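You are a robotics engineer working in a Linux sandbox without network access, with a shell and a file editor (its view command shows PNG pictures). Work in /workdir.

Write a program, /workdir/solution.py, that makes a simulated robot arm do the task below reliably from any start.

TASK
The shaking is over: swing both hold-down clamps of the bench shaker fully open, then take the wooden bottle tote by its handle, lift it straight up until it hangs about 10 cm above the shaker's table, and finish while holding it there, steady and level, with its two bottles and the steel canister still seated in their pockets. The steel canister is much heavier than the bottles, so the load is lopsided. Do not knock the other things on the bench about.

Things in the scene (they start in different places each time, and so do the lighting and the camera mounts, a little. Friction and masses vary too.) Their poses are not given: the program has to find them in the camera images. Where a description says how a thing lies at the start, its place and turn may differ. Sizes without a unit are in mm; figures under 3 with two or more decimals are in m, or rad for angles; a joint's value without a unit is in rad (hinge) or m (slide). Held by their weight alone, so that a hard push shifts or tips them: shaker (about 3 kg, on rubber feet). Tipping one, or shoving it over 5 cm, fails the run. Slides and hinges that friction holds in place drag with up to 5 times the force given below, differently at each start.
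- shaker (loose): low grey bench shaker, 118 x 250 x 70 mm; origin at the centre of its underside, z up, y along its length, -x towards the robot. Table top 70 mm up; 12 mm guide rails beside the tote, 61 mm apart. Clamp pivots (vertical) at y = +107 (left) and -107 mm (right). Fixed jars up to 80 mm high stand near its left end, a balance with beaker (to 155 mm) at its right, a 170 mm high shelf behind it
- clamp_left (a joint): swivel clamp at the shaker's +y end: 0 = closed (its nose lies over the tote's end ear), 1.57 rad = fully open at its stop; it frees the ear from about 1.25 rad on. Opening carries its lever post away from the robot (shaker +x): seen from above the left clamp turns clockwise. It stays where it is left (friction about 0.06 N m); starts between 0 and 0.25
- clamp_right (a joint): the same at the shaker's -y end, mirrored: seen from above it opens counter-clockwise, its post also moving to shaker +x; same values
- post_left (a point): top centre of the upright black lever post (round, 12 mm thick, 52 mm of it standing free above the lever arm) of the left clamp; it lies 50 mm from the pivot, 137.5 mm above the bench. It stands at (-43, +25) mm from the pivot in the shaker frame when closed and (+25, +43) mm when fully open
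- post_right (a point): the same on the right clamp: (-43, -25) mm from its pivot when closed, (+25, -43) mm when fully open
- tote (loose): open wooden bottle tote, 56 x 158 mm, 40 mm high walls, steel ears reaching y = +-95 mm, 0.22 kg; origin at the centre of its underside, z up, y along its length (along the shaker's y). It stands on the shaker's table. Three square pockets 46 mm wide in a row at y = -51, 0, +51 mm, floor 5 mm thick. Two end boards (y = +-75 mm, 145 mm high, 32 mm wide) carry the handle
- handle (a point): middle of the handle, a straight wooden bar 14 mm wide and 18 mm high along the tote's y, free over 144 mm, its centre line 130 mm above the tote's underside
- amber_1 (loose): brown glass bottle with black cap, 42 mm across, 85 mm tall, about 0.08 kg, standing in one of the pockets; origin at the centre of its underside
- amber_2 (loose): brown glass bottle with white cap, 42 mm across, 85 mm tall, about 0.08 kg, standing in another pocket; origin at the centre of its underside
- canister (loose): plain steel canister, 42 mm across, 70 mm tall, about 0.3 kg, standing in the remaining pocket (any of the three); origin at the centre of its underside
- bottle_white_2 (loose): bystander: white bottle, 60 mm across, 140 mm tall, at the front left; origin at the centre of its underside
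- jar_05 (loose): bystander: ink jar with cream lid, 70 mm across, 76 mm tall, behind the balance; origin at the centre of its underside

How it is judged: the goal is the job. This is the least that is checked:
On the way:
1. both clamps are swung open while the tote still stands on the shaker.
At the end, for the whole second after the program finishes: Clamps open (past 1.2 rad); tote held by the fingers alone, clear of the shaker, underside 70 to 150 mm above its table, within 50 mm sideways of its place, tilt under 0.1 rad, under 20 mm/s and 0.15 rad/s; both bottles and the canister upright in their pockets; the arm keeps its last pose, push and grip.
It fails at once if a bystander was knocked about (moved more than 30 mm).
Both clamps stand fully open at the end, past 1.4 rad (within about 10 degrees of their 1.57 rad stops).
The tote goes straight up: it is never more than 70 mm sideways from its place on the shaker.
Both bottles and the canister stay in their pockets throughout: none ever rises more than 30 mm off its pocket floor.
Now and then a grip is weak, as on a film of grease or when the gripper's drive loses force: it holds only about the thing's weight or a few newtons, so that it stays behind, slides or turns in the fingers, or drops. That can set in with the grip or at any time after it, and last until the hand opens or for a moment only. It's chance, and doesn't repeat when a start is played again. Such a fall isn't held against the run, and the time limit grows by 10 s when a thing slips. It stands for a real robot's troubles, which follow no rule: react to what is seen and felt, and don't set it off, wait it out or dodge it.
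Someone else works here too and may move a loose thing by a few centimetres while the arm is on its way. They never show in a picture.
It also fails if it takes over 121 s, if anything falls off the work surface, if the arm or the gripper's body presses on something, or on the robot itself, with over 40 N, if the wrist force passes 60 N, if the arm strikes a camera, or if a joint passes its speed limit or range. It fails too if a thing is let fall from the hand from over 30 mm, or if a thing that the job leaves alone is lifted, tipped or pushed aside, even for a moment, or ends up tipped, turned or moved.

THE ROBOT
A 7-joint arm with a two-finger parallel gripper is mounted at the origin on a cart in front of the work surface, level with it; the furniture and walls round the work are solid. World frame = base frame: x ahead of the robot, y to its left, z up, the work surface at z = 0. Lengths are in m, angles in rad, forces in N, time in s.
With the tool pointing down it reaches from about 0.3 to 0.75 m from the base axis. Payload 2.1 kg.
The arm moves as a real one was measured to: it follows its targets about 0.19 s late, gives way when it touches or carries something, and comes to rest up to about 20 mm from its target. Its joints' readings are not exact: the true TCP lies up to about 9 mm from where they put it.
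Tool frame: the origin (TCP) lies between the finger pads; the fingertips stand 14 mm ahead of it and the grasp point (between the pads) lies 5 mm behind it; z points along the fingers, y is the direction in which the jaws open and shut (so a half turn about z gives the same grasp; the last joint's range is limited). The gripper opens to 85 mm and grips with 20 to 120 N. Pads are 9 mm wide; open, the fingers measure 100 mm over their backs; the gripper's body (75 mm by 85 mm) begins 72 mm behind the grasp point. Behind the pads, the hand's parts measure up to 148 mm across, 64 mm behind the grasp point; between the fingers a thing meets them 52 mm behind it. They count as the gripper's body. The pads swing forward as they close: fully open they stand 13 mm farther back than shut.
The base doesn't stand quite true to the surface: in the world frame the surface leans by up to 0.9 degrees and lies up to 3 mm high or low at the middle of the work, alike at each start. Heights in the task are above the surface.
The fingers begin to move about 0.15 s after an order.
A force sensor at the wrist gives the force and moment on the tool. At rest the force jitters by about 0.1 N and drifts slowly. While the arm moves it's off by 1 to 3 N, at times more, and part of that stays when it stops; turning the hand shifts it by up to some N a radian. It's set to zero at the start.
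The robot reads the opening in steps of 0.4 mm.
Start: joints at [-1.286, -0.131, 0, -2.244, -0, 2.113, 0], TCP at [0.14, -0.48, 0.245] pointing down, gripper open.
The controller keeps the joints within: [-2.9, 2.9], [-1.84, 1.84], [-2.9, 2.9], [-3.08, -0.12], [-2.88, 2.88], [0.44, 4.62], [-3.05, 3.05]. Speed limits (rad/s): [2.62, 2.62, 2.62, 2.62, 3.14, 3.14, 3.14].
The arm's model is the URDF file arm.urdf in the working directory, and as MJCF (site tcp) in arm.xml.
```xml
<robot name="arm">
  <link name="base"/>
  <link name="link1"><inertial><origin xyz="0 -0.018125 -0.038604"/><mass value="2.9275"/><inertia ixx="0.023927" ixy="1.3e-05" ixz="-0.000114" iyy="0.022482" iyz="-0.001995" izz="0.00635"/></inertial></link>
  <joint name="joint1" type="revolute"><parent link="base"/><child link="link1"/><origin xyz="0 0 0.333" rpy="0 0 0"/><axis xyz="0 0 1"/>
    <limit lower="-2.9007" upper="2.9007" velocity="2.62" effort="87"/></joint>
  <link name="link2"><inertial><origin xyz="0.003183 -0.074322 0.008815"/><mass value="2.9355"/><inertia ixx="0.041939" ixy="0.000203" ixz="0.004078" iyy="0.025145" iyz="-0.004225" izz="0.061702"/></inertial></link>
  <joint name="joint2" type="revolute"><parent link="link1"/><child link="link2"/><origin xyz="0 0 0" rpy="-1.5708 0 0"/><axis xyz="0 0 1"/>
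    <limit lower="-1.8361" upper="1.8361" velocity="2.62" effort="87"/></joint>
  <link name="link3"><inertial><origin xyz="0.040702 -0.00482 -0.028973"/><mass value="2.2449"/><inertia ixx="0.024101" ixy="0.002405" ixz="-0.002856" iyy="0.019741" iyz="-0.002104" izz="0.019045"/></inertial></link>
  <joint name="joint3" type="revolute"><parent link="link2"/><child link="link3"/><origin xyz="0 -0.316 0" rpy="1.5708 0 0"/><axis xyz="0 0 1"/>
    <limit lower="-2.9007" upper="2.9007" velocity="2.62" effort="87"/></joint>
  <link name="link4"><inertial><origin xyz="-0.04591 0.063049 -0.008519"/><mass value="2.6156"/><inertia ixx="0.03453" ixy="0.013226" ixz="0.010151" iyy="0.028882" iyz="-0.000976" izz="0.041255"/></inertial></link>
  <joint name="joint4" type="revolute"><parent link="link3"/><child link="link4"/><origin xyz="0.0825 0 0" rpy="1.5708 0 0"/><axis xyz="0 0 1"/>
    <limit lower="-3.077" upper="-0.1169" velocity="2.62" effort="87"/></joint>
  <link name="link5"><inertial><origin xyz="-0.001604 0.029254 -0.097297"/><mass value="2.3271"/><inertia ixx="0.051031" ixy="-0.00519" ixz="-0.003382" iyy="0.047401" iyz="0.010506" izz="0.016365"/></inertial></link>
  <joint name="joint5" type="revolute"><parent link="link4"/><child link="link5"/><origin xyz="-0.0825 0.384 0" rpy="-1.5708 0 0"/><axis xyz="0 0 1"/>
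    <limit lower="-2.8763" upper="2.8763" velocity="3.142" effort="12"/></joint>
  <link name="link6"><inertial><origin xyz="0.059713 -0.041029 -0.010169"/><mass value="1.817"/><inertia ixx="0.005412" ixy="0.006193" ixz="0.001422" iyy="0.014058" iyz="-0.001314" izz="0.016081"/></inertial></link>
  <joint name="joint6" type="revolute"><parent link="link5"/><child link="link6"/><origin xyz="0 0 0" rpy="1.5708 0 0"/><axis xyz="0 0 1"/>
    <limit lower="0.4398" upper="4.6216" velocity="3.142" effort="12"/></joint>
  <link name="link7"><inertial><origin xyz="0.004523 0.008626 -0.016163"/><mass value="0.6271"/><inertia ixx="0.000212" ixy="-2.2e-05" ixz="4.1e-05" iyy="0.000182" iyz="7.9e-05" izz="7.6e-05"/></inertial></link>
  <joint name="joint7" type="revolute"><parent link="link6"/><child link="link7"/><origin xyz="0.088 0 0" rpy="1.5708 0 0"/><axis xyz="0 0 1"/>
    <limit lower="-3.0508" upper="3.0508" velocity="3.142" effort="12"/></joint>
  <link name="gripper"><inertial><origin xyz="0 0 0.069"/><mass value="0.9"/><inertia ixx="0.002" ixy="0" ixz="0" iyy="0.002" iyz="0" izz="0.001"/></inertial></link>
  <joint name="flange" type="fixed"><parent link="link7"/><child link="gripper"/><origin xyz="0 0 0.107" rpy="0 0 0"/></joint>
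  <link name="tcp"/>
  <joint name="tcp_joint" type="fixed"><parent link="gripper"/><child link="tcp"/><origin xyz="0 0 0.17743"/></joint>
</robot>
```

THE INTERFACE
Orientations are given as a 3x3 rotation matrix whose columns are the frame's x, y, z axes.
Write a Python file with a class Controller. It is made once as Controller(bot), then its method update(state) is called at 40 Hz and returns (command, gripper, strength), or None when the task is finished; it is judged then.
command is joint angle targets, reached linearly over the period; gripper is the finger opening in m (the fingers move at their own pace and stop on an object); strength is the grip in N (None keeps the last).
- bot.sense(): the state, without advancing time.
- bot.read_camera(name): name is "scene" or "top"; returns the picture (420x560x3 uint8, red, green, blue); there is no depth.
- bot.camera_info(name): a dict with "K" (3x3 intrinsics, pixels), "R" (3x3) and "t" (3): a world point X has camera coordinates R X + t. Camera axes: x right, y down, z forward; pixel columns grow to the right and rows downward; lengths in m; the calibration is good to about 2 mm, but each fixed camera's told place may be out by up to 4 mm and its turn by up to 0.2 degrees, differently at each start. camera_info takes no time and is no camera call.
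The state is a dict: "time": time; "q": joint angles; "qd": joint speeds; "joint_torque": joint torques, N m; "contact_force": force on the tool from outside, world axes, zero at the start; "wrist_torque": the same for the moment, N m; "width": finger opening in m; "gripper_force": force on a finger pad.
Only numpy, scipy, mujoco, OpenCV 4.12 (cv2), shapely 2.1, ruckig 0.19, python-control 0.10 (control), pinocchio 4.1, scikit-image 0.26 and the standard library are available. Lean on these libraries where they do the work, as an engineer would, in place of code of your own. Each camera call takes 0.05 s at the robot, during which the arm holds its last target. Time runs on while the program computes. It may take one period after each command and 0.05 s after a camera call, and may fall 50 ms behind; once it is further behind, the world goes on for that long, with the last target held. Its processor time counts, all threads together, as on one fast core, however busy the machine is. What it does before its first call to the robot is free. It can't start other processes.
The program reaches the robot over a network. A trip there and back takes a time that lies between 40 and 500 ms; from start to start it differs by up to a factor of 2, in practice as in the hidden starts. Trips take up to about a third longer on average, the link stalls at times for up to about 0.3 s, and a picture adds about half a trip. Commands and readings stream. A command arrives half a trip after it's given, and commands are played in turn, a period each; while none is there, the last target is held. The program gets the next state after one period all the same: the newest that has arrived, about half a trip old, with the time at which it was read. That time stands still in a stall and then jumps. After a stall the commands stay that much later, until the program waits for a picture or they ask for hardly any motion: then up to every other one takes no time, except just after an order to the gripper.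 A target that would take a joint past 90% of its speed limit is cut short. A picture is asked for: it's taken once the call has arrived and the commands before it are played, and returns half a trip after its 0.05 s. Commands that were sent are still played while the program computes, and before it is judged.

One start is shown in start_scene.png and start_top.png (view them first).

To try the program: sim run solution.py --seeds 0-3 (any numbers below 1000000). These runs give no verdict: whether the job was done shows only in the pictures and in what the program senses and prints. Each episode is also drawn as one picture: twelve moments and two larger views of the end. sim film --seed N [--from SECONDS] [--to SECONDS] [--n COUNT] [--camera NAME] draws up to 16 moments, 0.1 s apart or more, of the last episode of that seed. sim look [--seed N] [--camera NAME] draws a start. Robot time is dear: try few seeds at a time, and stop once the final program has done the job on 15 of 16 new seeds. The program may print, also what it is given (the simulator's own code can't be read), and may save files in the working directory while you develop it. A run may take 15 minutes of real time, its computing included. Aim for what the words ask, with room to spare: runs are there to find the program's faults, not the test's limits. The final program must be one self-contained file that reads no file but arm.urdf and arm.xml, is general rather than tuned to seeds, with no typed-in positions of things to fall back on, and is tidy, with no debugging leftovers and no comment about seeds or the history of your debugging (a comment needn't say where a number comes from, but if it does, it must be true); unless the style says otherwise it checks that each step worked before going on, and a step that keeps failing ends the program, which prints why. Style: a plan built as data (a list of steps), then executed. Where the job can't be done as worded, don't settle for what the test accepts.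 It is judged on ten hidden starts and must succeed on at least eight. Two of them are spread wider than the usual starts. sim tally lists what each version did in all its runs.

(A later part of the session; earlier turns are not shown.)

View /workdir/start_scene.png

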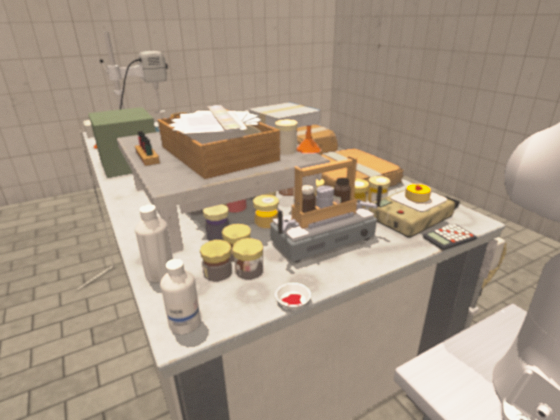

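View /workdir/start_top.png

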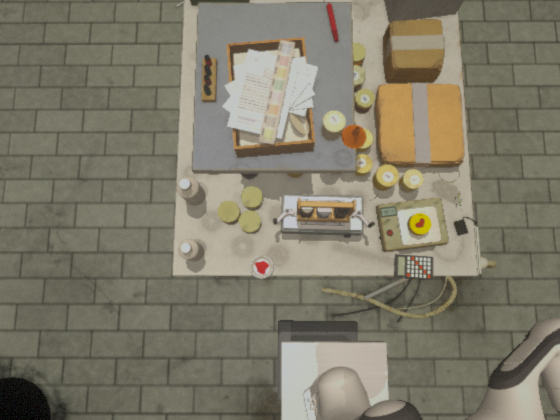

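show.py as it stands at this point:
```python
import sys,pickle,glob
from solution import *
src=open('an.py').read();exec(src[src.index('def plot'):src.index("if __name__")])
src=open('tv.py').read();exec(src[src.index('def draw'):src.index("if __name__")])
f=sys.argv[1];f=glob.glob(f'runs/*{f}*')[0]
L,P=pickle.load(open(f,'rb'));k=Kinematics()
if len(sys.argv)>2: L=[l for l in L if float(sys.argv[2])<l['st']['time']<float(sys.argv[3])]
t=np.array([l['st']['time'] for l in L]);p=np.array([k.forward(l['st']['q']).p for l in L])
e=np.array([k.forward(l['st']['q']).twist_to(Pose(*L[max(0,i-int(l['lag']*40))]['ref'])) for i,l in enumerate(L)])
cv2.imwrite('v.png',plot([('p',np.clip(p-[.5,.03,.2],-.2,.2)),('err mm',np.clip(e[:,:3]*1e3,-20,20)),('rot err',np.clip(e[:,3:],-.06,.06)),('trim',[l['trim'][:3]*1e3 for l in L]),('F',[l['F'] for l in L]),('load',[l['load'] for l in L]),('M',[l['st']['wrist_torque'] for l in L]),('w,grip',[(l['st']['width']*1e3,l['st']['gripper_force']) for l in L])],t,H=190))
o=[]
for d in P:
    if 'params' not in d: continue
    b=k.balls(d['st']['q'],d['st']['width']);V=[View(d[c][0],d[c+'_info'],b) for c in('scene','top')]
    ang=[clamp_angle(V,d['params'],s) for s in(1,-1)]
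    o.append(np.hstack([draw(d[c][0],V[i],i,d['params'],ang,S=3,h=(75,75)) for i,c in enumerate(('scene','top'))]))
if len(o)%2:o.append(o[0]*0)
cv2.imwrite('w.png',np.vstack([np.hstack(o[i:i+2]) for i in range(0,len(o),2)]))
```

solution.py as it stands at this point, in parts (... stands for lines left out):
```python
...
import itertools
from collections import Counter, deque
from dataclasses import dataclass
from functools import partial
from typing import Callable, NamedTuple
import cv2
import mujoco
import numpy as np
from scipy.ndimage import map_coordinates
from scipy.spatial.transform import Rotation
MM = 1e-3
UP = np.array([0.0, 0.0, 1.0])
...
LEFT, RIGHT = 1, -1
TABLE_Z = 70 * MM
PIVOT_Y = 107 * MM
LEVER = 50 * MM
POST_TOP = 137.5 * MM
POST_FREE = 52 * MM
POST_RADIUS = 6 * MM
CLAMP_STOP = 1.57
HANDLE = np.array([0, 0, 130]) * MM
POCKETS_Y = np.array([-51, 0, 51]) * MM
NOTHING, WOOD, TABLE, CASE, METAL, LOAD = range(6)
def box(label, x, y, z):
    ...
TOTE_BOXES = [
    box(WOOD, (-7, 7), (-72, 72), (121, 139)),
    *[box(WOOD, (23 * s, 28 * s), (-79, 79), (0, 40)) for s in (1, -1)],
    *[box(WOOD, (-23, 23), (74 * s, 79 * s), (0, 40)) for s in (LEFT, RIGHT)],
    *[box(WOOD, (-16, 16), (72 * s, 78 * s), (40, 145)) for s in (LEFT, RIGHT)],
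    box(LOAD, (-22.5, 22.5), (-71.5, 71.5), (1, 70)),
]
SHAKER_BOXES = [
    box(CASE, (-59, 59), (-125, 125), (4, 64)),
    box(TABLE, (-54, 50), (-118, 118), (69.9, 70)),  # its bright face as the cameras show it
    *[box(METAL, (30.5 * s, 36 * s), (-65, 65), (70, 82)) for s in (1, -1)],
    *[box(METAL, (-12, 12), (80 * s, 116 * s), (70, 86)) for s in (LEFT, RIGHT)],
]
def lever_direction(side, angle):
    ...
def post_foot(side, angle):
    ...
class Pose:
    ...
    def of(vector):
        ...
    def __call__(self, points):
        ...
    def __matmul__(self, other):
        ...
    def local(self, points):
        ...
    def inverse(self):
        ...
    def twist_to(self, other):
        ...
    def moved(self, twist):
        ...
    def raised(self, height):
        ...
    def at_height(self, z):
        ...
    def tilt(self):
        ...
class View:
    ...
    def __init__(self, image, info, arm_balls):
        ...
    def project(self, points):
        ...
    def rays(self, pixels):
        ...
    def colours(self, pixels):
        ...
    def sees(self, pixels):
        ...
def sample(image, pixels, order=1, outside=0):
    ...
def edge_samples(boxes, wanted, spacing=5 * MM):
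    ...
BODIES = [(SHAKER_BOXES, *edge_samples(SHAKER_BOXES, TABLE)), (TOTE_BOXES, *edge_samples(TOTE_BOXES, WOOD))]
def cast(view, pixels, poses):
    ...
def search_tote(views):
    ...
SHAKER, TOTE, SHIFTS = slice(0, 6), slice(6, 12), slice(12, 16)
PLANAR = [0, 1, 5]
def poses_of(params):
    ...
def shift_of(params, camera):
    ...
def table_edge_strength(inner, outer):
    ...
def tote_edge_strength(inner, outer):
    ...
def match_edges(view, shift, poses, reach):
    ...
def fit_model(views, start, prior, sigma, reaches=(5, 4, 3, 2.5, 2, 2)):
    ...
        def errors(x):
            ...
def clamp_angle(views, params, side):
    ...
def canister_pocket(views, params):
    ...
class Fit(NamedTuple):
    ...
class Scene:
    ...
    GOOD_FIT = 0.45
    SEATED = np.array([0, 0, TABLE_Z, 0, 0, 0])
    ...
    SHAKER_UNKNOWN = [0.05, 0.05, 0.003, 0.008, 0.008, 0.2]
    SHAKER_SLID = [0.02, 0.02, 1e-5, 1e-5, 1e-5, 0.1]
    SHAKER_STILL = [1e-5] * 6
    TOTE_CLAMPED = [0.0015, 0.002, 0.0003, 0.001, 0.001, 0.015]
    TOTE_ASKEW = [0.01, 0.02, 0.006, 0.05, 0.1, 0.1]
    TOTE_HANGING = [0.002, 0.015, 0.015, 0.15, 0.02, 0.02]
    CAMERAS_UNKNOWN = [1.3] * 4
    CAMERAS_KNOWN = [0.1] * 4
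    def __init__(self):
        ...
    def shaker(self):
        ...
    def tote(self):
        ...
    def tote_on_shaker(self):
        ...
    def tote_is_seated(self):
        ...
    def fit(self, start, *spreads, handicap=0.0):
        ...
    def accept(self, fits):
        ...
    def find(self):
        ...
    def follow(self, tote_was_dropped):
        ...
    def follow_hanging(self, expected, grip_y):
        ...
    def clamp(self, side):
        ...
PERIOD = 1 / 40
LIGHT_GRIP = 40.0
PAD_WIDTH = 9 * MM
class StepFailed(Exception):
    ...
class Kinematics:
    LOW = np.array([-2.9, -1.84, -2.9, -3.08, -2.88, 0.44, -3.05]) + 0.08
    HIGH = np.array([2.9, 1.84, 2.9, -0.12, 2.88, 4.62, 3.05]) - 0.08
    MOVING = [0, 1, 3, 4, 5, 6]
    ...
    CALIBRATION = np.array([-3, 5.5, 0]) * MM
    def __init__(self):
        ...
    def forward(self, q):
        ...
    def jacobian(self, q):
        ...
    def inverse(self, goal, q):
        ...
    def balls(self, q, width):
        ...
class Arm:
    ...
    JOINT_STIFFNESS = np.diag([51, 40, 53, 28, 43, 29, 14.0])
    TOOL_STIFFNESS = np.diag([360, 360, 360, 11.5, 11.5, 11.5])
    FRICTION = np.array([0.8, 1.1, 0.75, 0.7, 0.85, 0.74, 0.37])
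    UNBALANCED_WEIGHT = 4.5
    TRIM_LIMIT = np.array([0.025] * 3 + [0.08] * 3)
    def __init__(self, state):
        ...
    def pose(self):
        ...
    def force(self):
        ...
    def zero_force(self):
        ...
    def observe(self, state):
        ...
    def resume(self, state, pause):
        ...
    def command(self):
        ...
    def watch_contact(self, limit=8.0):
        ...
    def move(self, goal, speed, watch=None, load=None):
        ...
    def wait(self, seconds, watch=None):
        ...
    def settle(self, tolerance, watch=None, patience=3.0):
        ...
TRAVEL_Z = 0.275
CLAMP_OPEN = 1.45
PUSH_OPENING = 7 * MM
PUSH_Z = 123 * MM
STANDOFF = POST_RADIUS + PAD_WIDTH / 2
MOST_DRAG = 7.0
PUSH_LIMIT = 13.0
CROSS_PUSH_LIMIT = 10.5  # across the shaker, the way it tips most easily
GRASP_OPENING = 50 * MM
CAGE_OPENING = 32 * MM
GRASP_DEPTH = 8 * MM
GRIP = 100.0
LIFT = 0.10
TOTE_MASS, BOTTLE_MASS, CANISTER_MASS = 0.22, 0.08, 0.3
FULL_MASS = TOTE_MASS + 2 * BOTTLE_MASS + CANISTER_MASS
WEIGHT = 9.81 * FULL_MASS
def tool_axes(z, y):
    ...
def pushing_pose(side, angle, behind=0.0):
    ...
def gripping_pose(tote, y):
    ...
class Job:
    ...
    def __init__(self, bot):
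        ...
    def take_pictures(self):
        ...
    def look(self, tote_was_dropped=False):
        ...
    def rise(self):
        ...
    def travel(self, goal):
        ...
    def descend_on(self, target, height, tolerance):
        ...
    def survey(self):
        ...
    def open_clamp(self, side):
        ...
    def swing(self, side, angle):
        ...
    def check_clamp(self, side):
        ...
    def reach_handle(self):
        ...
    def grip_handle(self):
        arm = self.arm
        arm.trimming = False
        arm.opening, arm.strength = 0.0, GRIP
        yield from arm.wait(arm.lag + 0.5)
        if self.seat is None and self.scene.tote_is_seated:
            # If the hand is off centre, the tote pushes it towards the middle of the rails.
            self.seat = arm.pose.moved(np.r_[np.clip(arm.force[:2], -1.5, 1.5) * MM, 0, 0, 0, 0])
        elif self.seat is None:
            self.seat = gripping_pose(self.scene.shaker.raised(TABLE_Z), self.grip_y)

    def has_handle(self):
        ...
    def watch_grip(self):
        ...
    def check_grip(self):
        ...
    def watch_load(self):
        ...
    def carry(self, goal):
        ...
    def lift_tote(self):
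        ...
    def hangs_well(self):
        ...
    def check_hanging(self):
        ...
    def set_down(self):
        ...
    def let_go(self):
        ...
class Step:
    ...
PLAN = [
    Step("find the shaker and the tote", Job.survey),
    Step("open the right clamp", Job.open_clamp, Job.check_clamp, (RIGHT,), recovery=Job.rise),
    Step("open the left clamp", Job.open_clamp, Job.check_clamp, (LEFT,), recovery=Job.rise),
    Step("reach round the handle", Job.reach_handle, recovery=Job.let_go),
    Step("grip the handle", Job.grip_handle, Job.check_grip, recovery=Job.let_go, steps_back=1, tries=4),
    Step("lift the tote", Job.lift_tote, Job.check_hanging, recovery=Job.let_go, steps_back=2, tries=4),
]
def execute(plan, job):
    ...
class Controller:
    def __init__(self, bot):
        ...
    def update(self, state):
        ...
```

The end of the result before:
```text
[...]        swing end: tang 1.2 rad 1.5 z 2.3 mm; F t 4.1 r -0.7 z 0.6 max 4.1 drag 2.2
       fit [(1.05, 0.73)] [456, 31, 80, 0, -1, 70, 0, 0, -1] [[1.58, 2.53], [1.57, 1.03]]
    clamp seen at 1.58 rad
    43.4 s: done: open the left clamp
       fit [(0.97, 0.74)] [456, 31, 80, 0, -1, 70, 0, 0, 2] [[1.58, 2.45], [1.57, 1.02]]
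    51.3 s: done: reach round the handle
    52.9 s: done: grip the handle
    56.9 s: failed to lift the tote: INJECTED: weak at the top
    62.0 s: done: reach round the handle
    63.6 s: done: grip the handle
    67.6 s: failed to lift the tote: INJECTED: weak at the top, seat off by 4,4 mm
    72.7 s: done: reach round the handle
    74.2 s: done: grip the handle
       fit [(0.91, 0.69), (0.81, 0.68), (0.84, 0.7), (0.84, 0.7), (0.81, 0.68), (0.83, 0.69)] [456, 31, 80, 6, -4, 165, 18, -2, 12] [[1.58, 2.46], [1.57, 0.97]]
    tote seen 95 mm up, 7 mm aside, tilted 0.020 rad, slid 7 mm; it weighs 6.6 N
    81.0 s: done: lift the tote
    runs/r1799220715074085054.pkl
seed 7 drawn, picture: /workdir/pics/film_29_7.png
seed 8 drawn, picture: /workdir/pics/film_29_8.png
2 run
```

```bash
cd /workdir; python show.py 074085054 49 82; cp v.png v0.png; python show.py 915093429 49 80
```

View /workdir/v0.png

View /workdir/v.png

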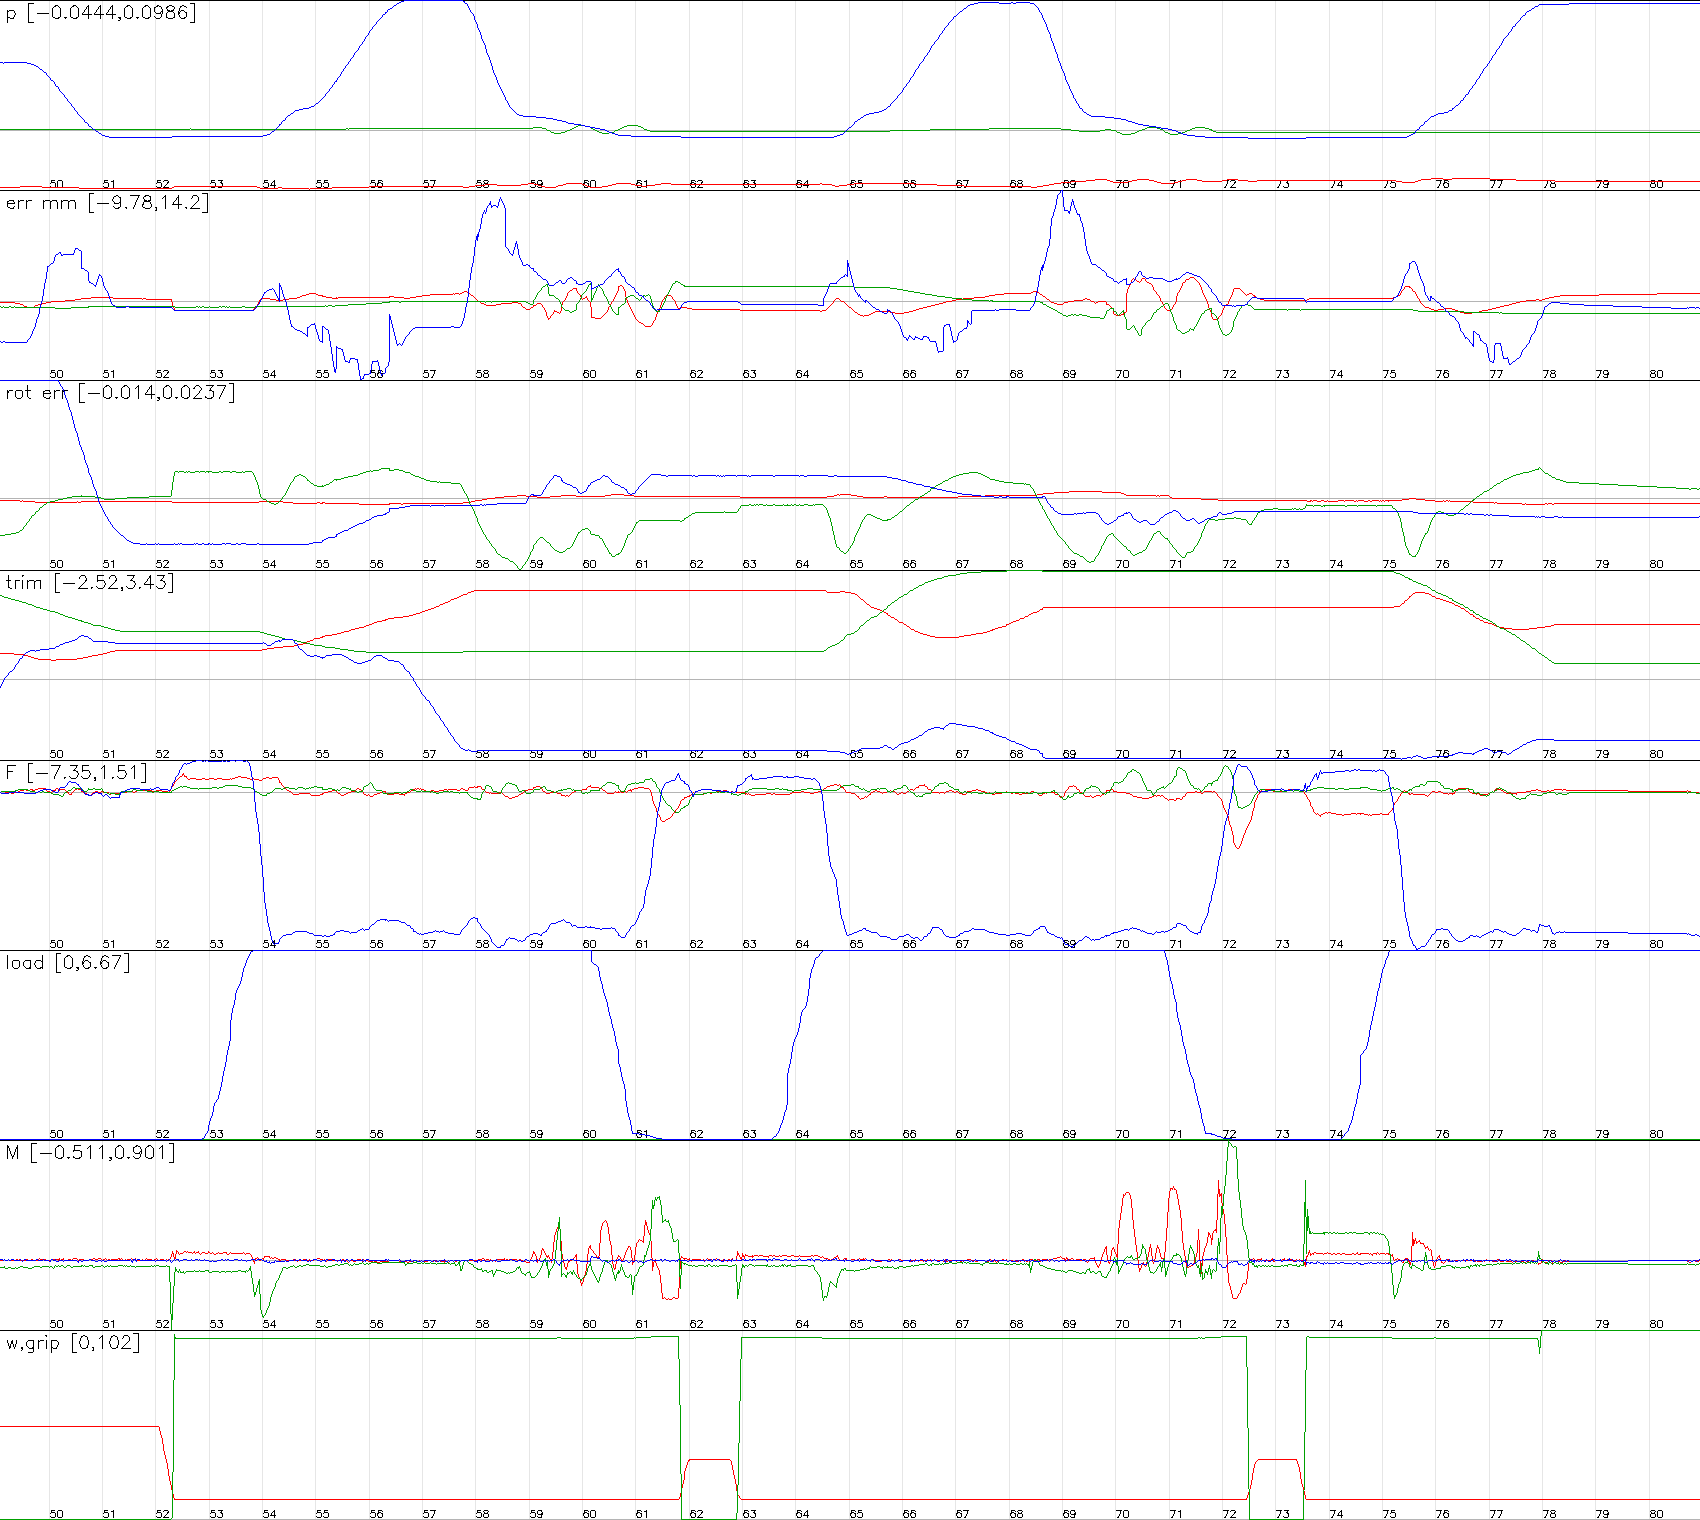

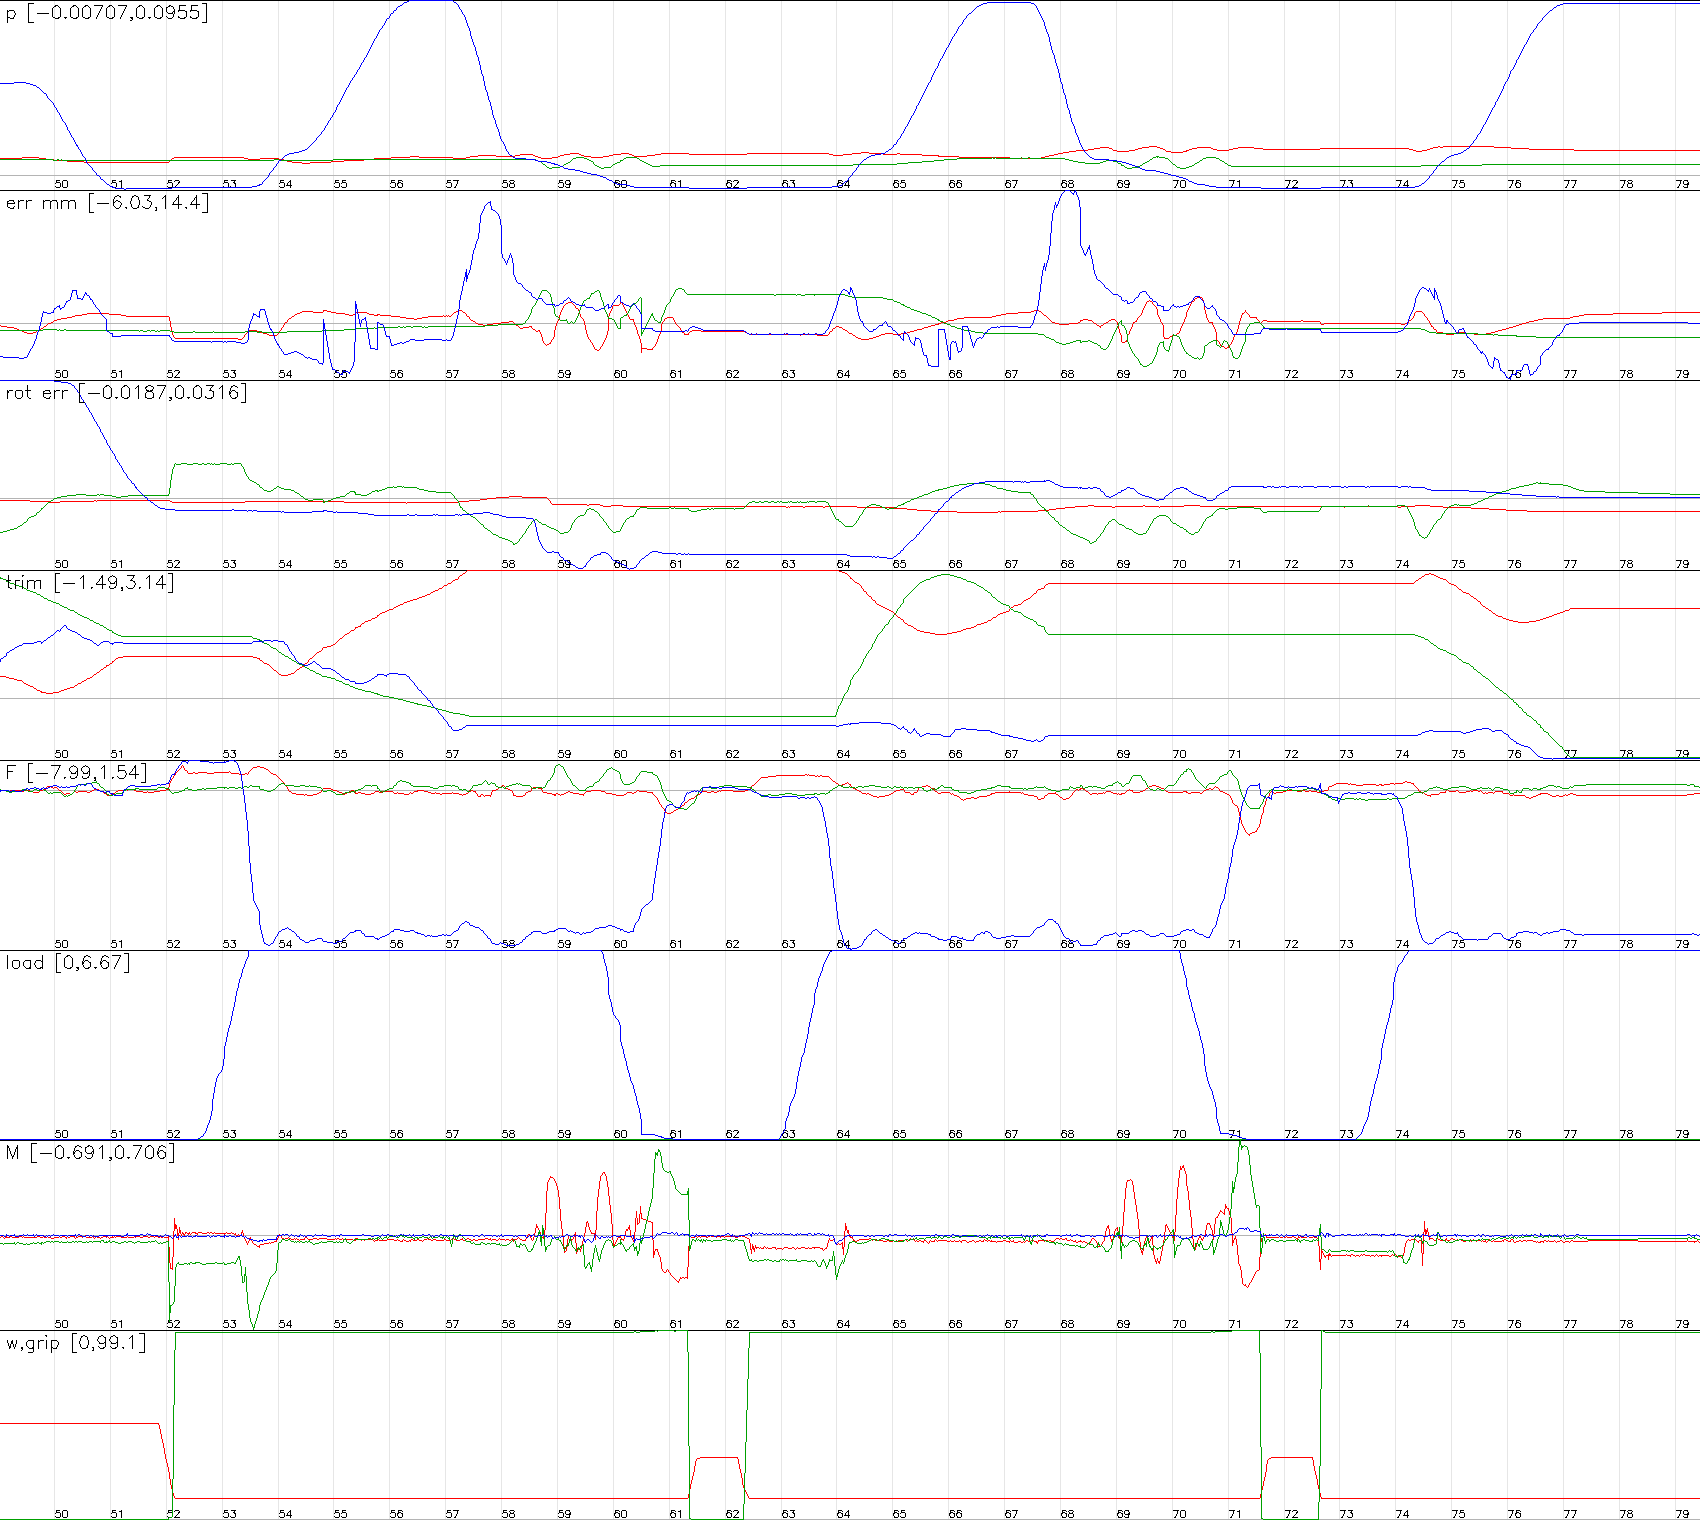

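```bash
cd /workdir; sed -i 's/np.clip(arm.force\[:2\], -1.5, 1.5) \* MM/np.clip(arm.force[:2], -1.5, 1.5) * 2 * MM/' solution.py; cat > inj_tail.py <<'E'

_lt=Job.lift_tote;N=[0]
def _lift(s):
    N[0]+=1;a=s.arm
    if N[0]==1:
        far=s.scene.shaker.p[0]>.51
        yield from a.move(a.reference.raised(.024),.02,load=WEIGHT*UP)
        if far:
            yield from a.move(a.reference.moved(np.array([0,0.012,0,0,0,0])),.02)
            yield from a.move(a.reference.raised(-.022),.01,load=np.zeros(3))
        yield from a.wait(.5)
        a.opening=.05;a.load=np.zeros(3);yield from a.wait(1.5)
        raise StepFailed('INJECTED: '+('left with an ear on the hub' if far else 'dropped from 24 mm'))
    yield from _lt(s)
    if s.scene.shaker.p[0]<.51: yield from s.carry(a.reference.moved(np.array([0,0,0,.08,0,0])));s.tote_in_hand=s.tote_in_hand
PLAN[5].action=_lift
E
cat solution.py dbg_tail.py inj_tail.py > inj.py; sim run inj.py --seeds 4-6 | grep -v "printed" | awk '/^seed/{p=0;print} /peaks/{print} /open the left/{p=1} p'
```

```text
seed 4: ran (81.52 s, 3.03 s of it while the program computed)
  peaks (forces smoothed over 0.04 s; joint_speed as a share of its limit): {'wrist_N': 11.11, 'joint_speed': 0.62}
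    43.1 s: done: open the left clamp
       fit [(1.19, 0.77)] [551, 43, -135, 1, 0, 70, 0, 0, 0] [[1.56, 2.64], [1.58, 2.64]]
    50.7 s: done: reach round the handle
    52.1 s: done: grip the handle
    58.0 s: failed to lift the tote: INJECTED: left with an ear on the hub
       fit [(0.59, 0.3), (0.55, 0.39), (0.63, 0.48), (0.88, 0.68), (0.88, 0.68), (0.63, 0.44)] [551, 43, -135, 1, 14, 82, 27, 116, -49] [[1.57, 2.64], [1.58, 2.58]]
       fit [(0.96, 0.62), (0.53, 0.56)] [551, 43, -135, 1, 14, 82, 27, 116, -50] [[1.36, 1.14], [1.53, 1.23]]
    68.0 s: failed to reach round the handle: the hand met something, force [ 0.8 -0.   5.5] N
    69.1 s: failed to reach round the handle: the hand met something, force [ 2.9 -0.2 10.8] N
       fit [(0.55, 0.27), (0.46, 0.28), (0.61, 0.47), (0.81, 0.61), (0.89, 0.68), (0.65, 0.46)] [551, 43, -135, -1, 15, 83, 33, 134, -84] [[1.56, 2.62], [1.58, 2.55]]
       fit [(0.99, 0.67), (0.56, 0.56)] [551, 43, -135, -1, 15, 83, 33, 134, -88] [[1.54, 2.09], [1.57, 0.86]]
    78.7 s: failed to reach round the handle: the hand met something, force [1.  0.1 5.4] N
    giving up: could not reach round the handle in 3 tries: the hand met something, force [1.  0.1 5.4] N
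    runs/r1799221144642668085.pkl
seed 5: ran (74.32 s, 2.95 s of it while the program computed)
  peaks (forces smoothed over 0.04 s; joint_speed as a share of its limit): {'wrist_N': 8.33, 'joint_speed': 0.63}
    43.5 s: done: open the left clamp
       fit [(1.09, 0.64)] [515, 30, -66, 1, 0, 70, 0, 0, 3] [[1.6, 2.1], [1.56, 1.77]]
    51.5 s: done: reach round the handle
    52.9 s: failed to grip the handle: the grip is weak, 16 N
    53.9 s: done: reach round the handle
    55.5 s: done: grip the handle
    61.4 s: failed to lift the tote: INJECTED: left with an ear on the hub
       fit [(0.5, 0.26), (0.22, 0.25), (0.45, 0.28), (0.44, 0.26), (0.48, 0.32)] [515, 30, -66, -1, -2, 70, 0, 0, -5] [[1.59, 2.55], [1.56, 1.67]]
    65.6 s: failed to reach round the handle: only 26% of the tote's outline was found
       fit [(0.52, 0.27), (0.19, 0.22), (0.36, 0.2), (0.46, 0.29), (0.44, 0.28)] [515, 30, -66, -1, -2, 70, 0, 0, -4] [[1.6, 2.54], [1.56, 1.77]]
    68.6 s: failed to reach round the handle: only 27% of the tote's outline was found
       fit [(0.51, 0.26), (0.22, 0.24), (0.44, 0.27), (0.45, 0.25), (0.44, 0.27)] [515, 30, -66, -1, -2, 70, 0, 0, -5] [[1.6, 2.57], [1.56, 1.69]]
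    71.5 s: failed to reach round the handle: only 26% of the tote's outline was found
    giving up: could not reach round the handle in 3 tries: only 26% of the tote's outline was found
    runs/r1799221111444225095.pkl
seed 6: ran (85.24 s, 3.21 s of it while the program computed)
  peaks (forces smoothed over 0.04 s; joint_speed as a share of its limit): {'wrist_N': 7.84, 'joint_speed': 0.62}
    42.6 s: done: open the left clamp
       fit [(1.17, 0.78)] [486, 25, -43, 0, -1, 70, 0, 0, -2] [[1.56, 1.83], [1.56, 1.06]]
    50.6 s: done: reach round the handle
    52.1 s: done: grip the handle
    55.3 s: failed to lift the tote: INJECTED: dropped from 24 mm
       fit [(0.7, 0.43), (0.64, 0.47), (0.72, 0.55), (0.6, 0.44)] [486, 25, -43, -10, 0, 77, -27, 152, -19] [[1.56, 1.84], [1.56, 1.56]]
       fit [(0.92, 0.52), (0.31, 0.39)] [486, 25, -43, -9, 0, 77, -27, 152, -18] [[1.56, 1.86], [1.56, 1.05]]
    66.8 s: done: reach round the handle
    68.3 s: done: grip the handle
       fit [(1.02, 0.72), (1.0, 0.78), (0.93, 0.71), (0.67, 0.45), (0.99, 0.76), (0.67, 0.46)] [486, 25, -43, -4, 11, 169, 105, 10, 7] [[1.56, 1.82], [1.56, 1.06]]
    tote seen 99 mm up, 12 mm aside, tilted 0.110 rad, slid 3 mm; it weighs 7.2 N
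       fit [(1.01, 0.7), (0.96, 0.72), (0.91, 0.67), (0.63, 0.39), (0.95, 0.71), (0.63, 0.39)] [486, 25, -43, 0, 1, 169, -1, 7, 2] [[1.56, 1.88], [1.56, 1.06]]
    tote seen 99 mm up, 1 mm aside, tilted 0.014 rad, slid 1 mm; it weighs 7.3 N
    83.4 s: done: lift the tote
    runs/r1799221179549126320.pkl
seed 4 drawn, picture: /workdir/pics/film_32_4.png
seed 5 drawn, picture: /workdir/pics/film_32_5.png
seed 6 drawn, picture: /workdir/pics/film_32_6.png
```

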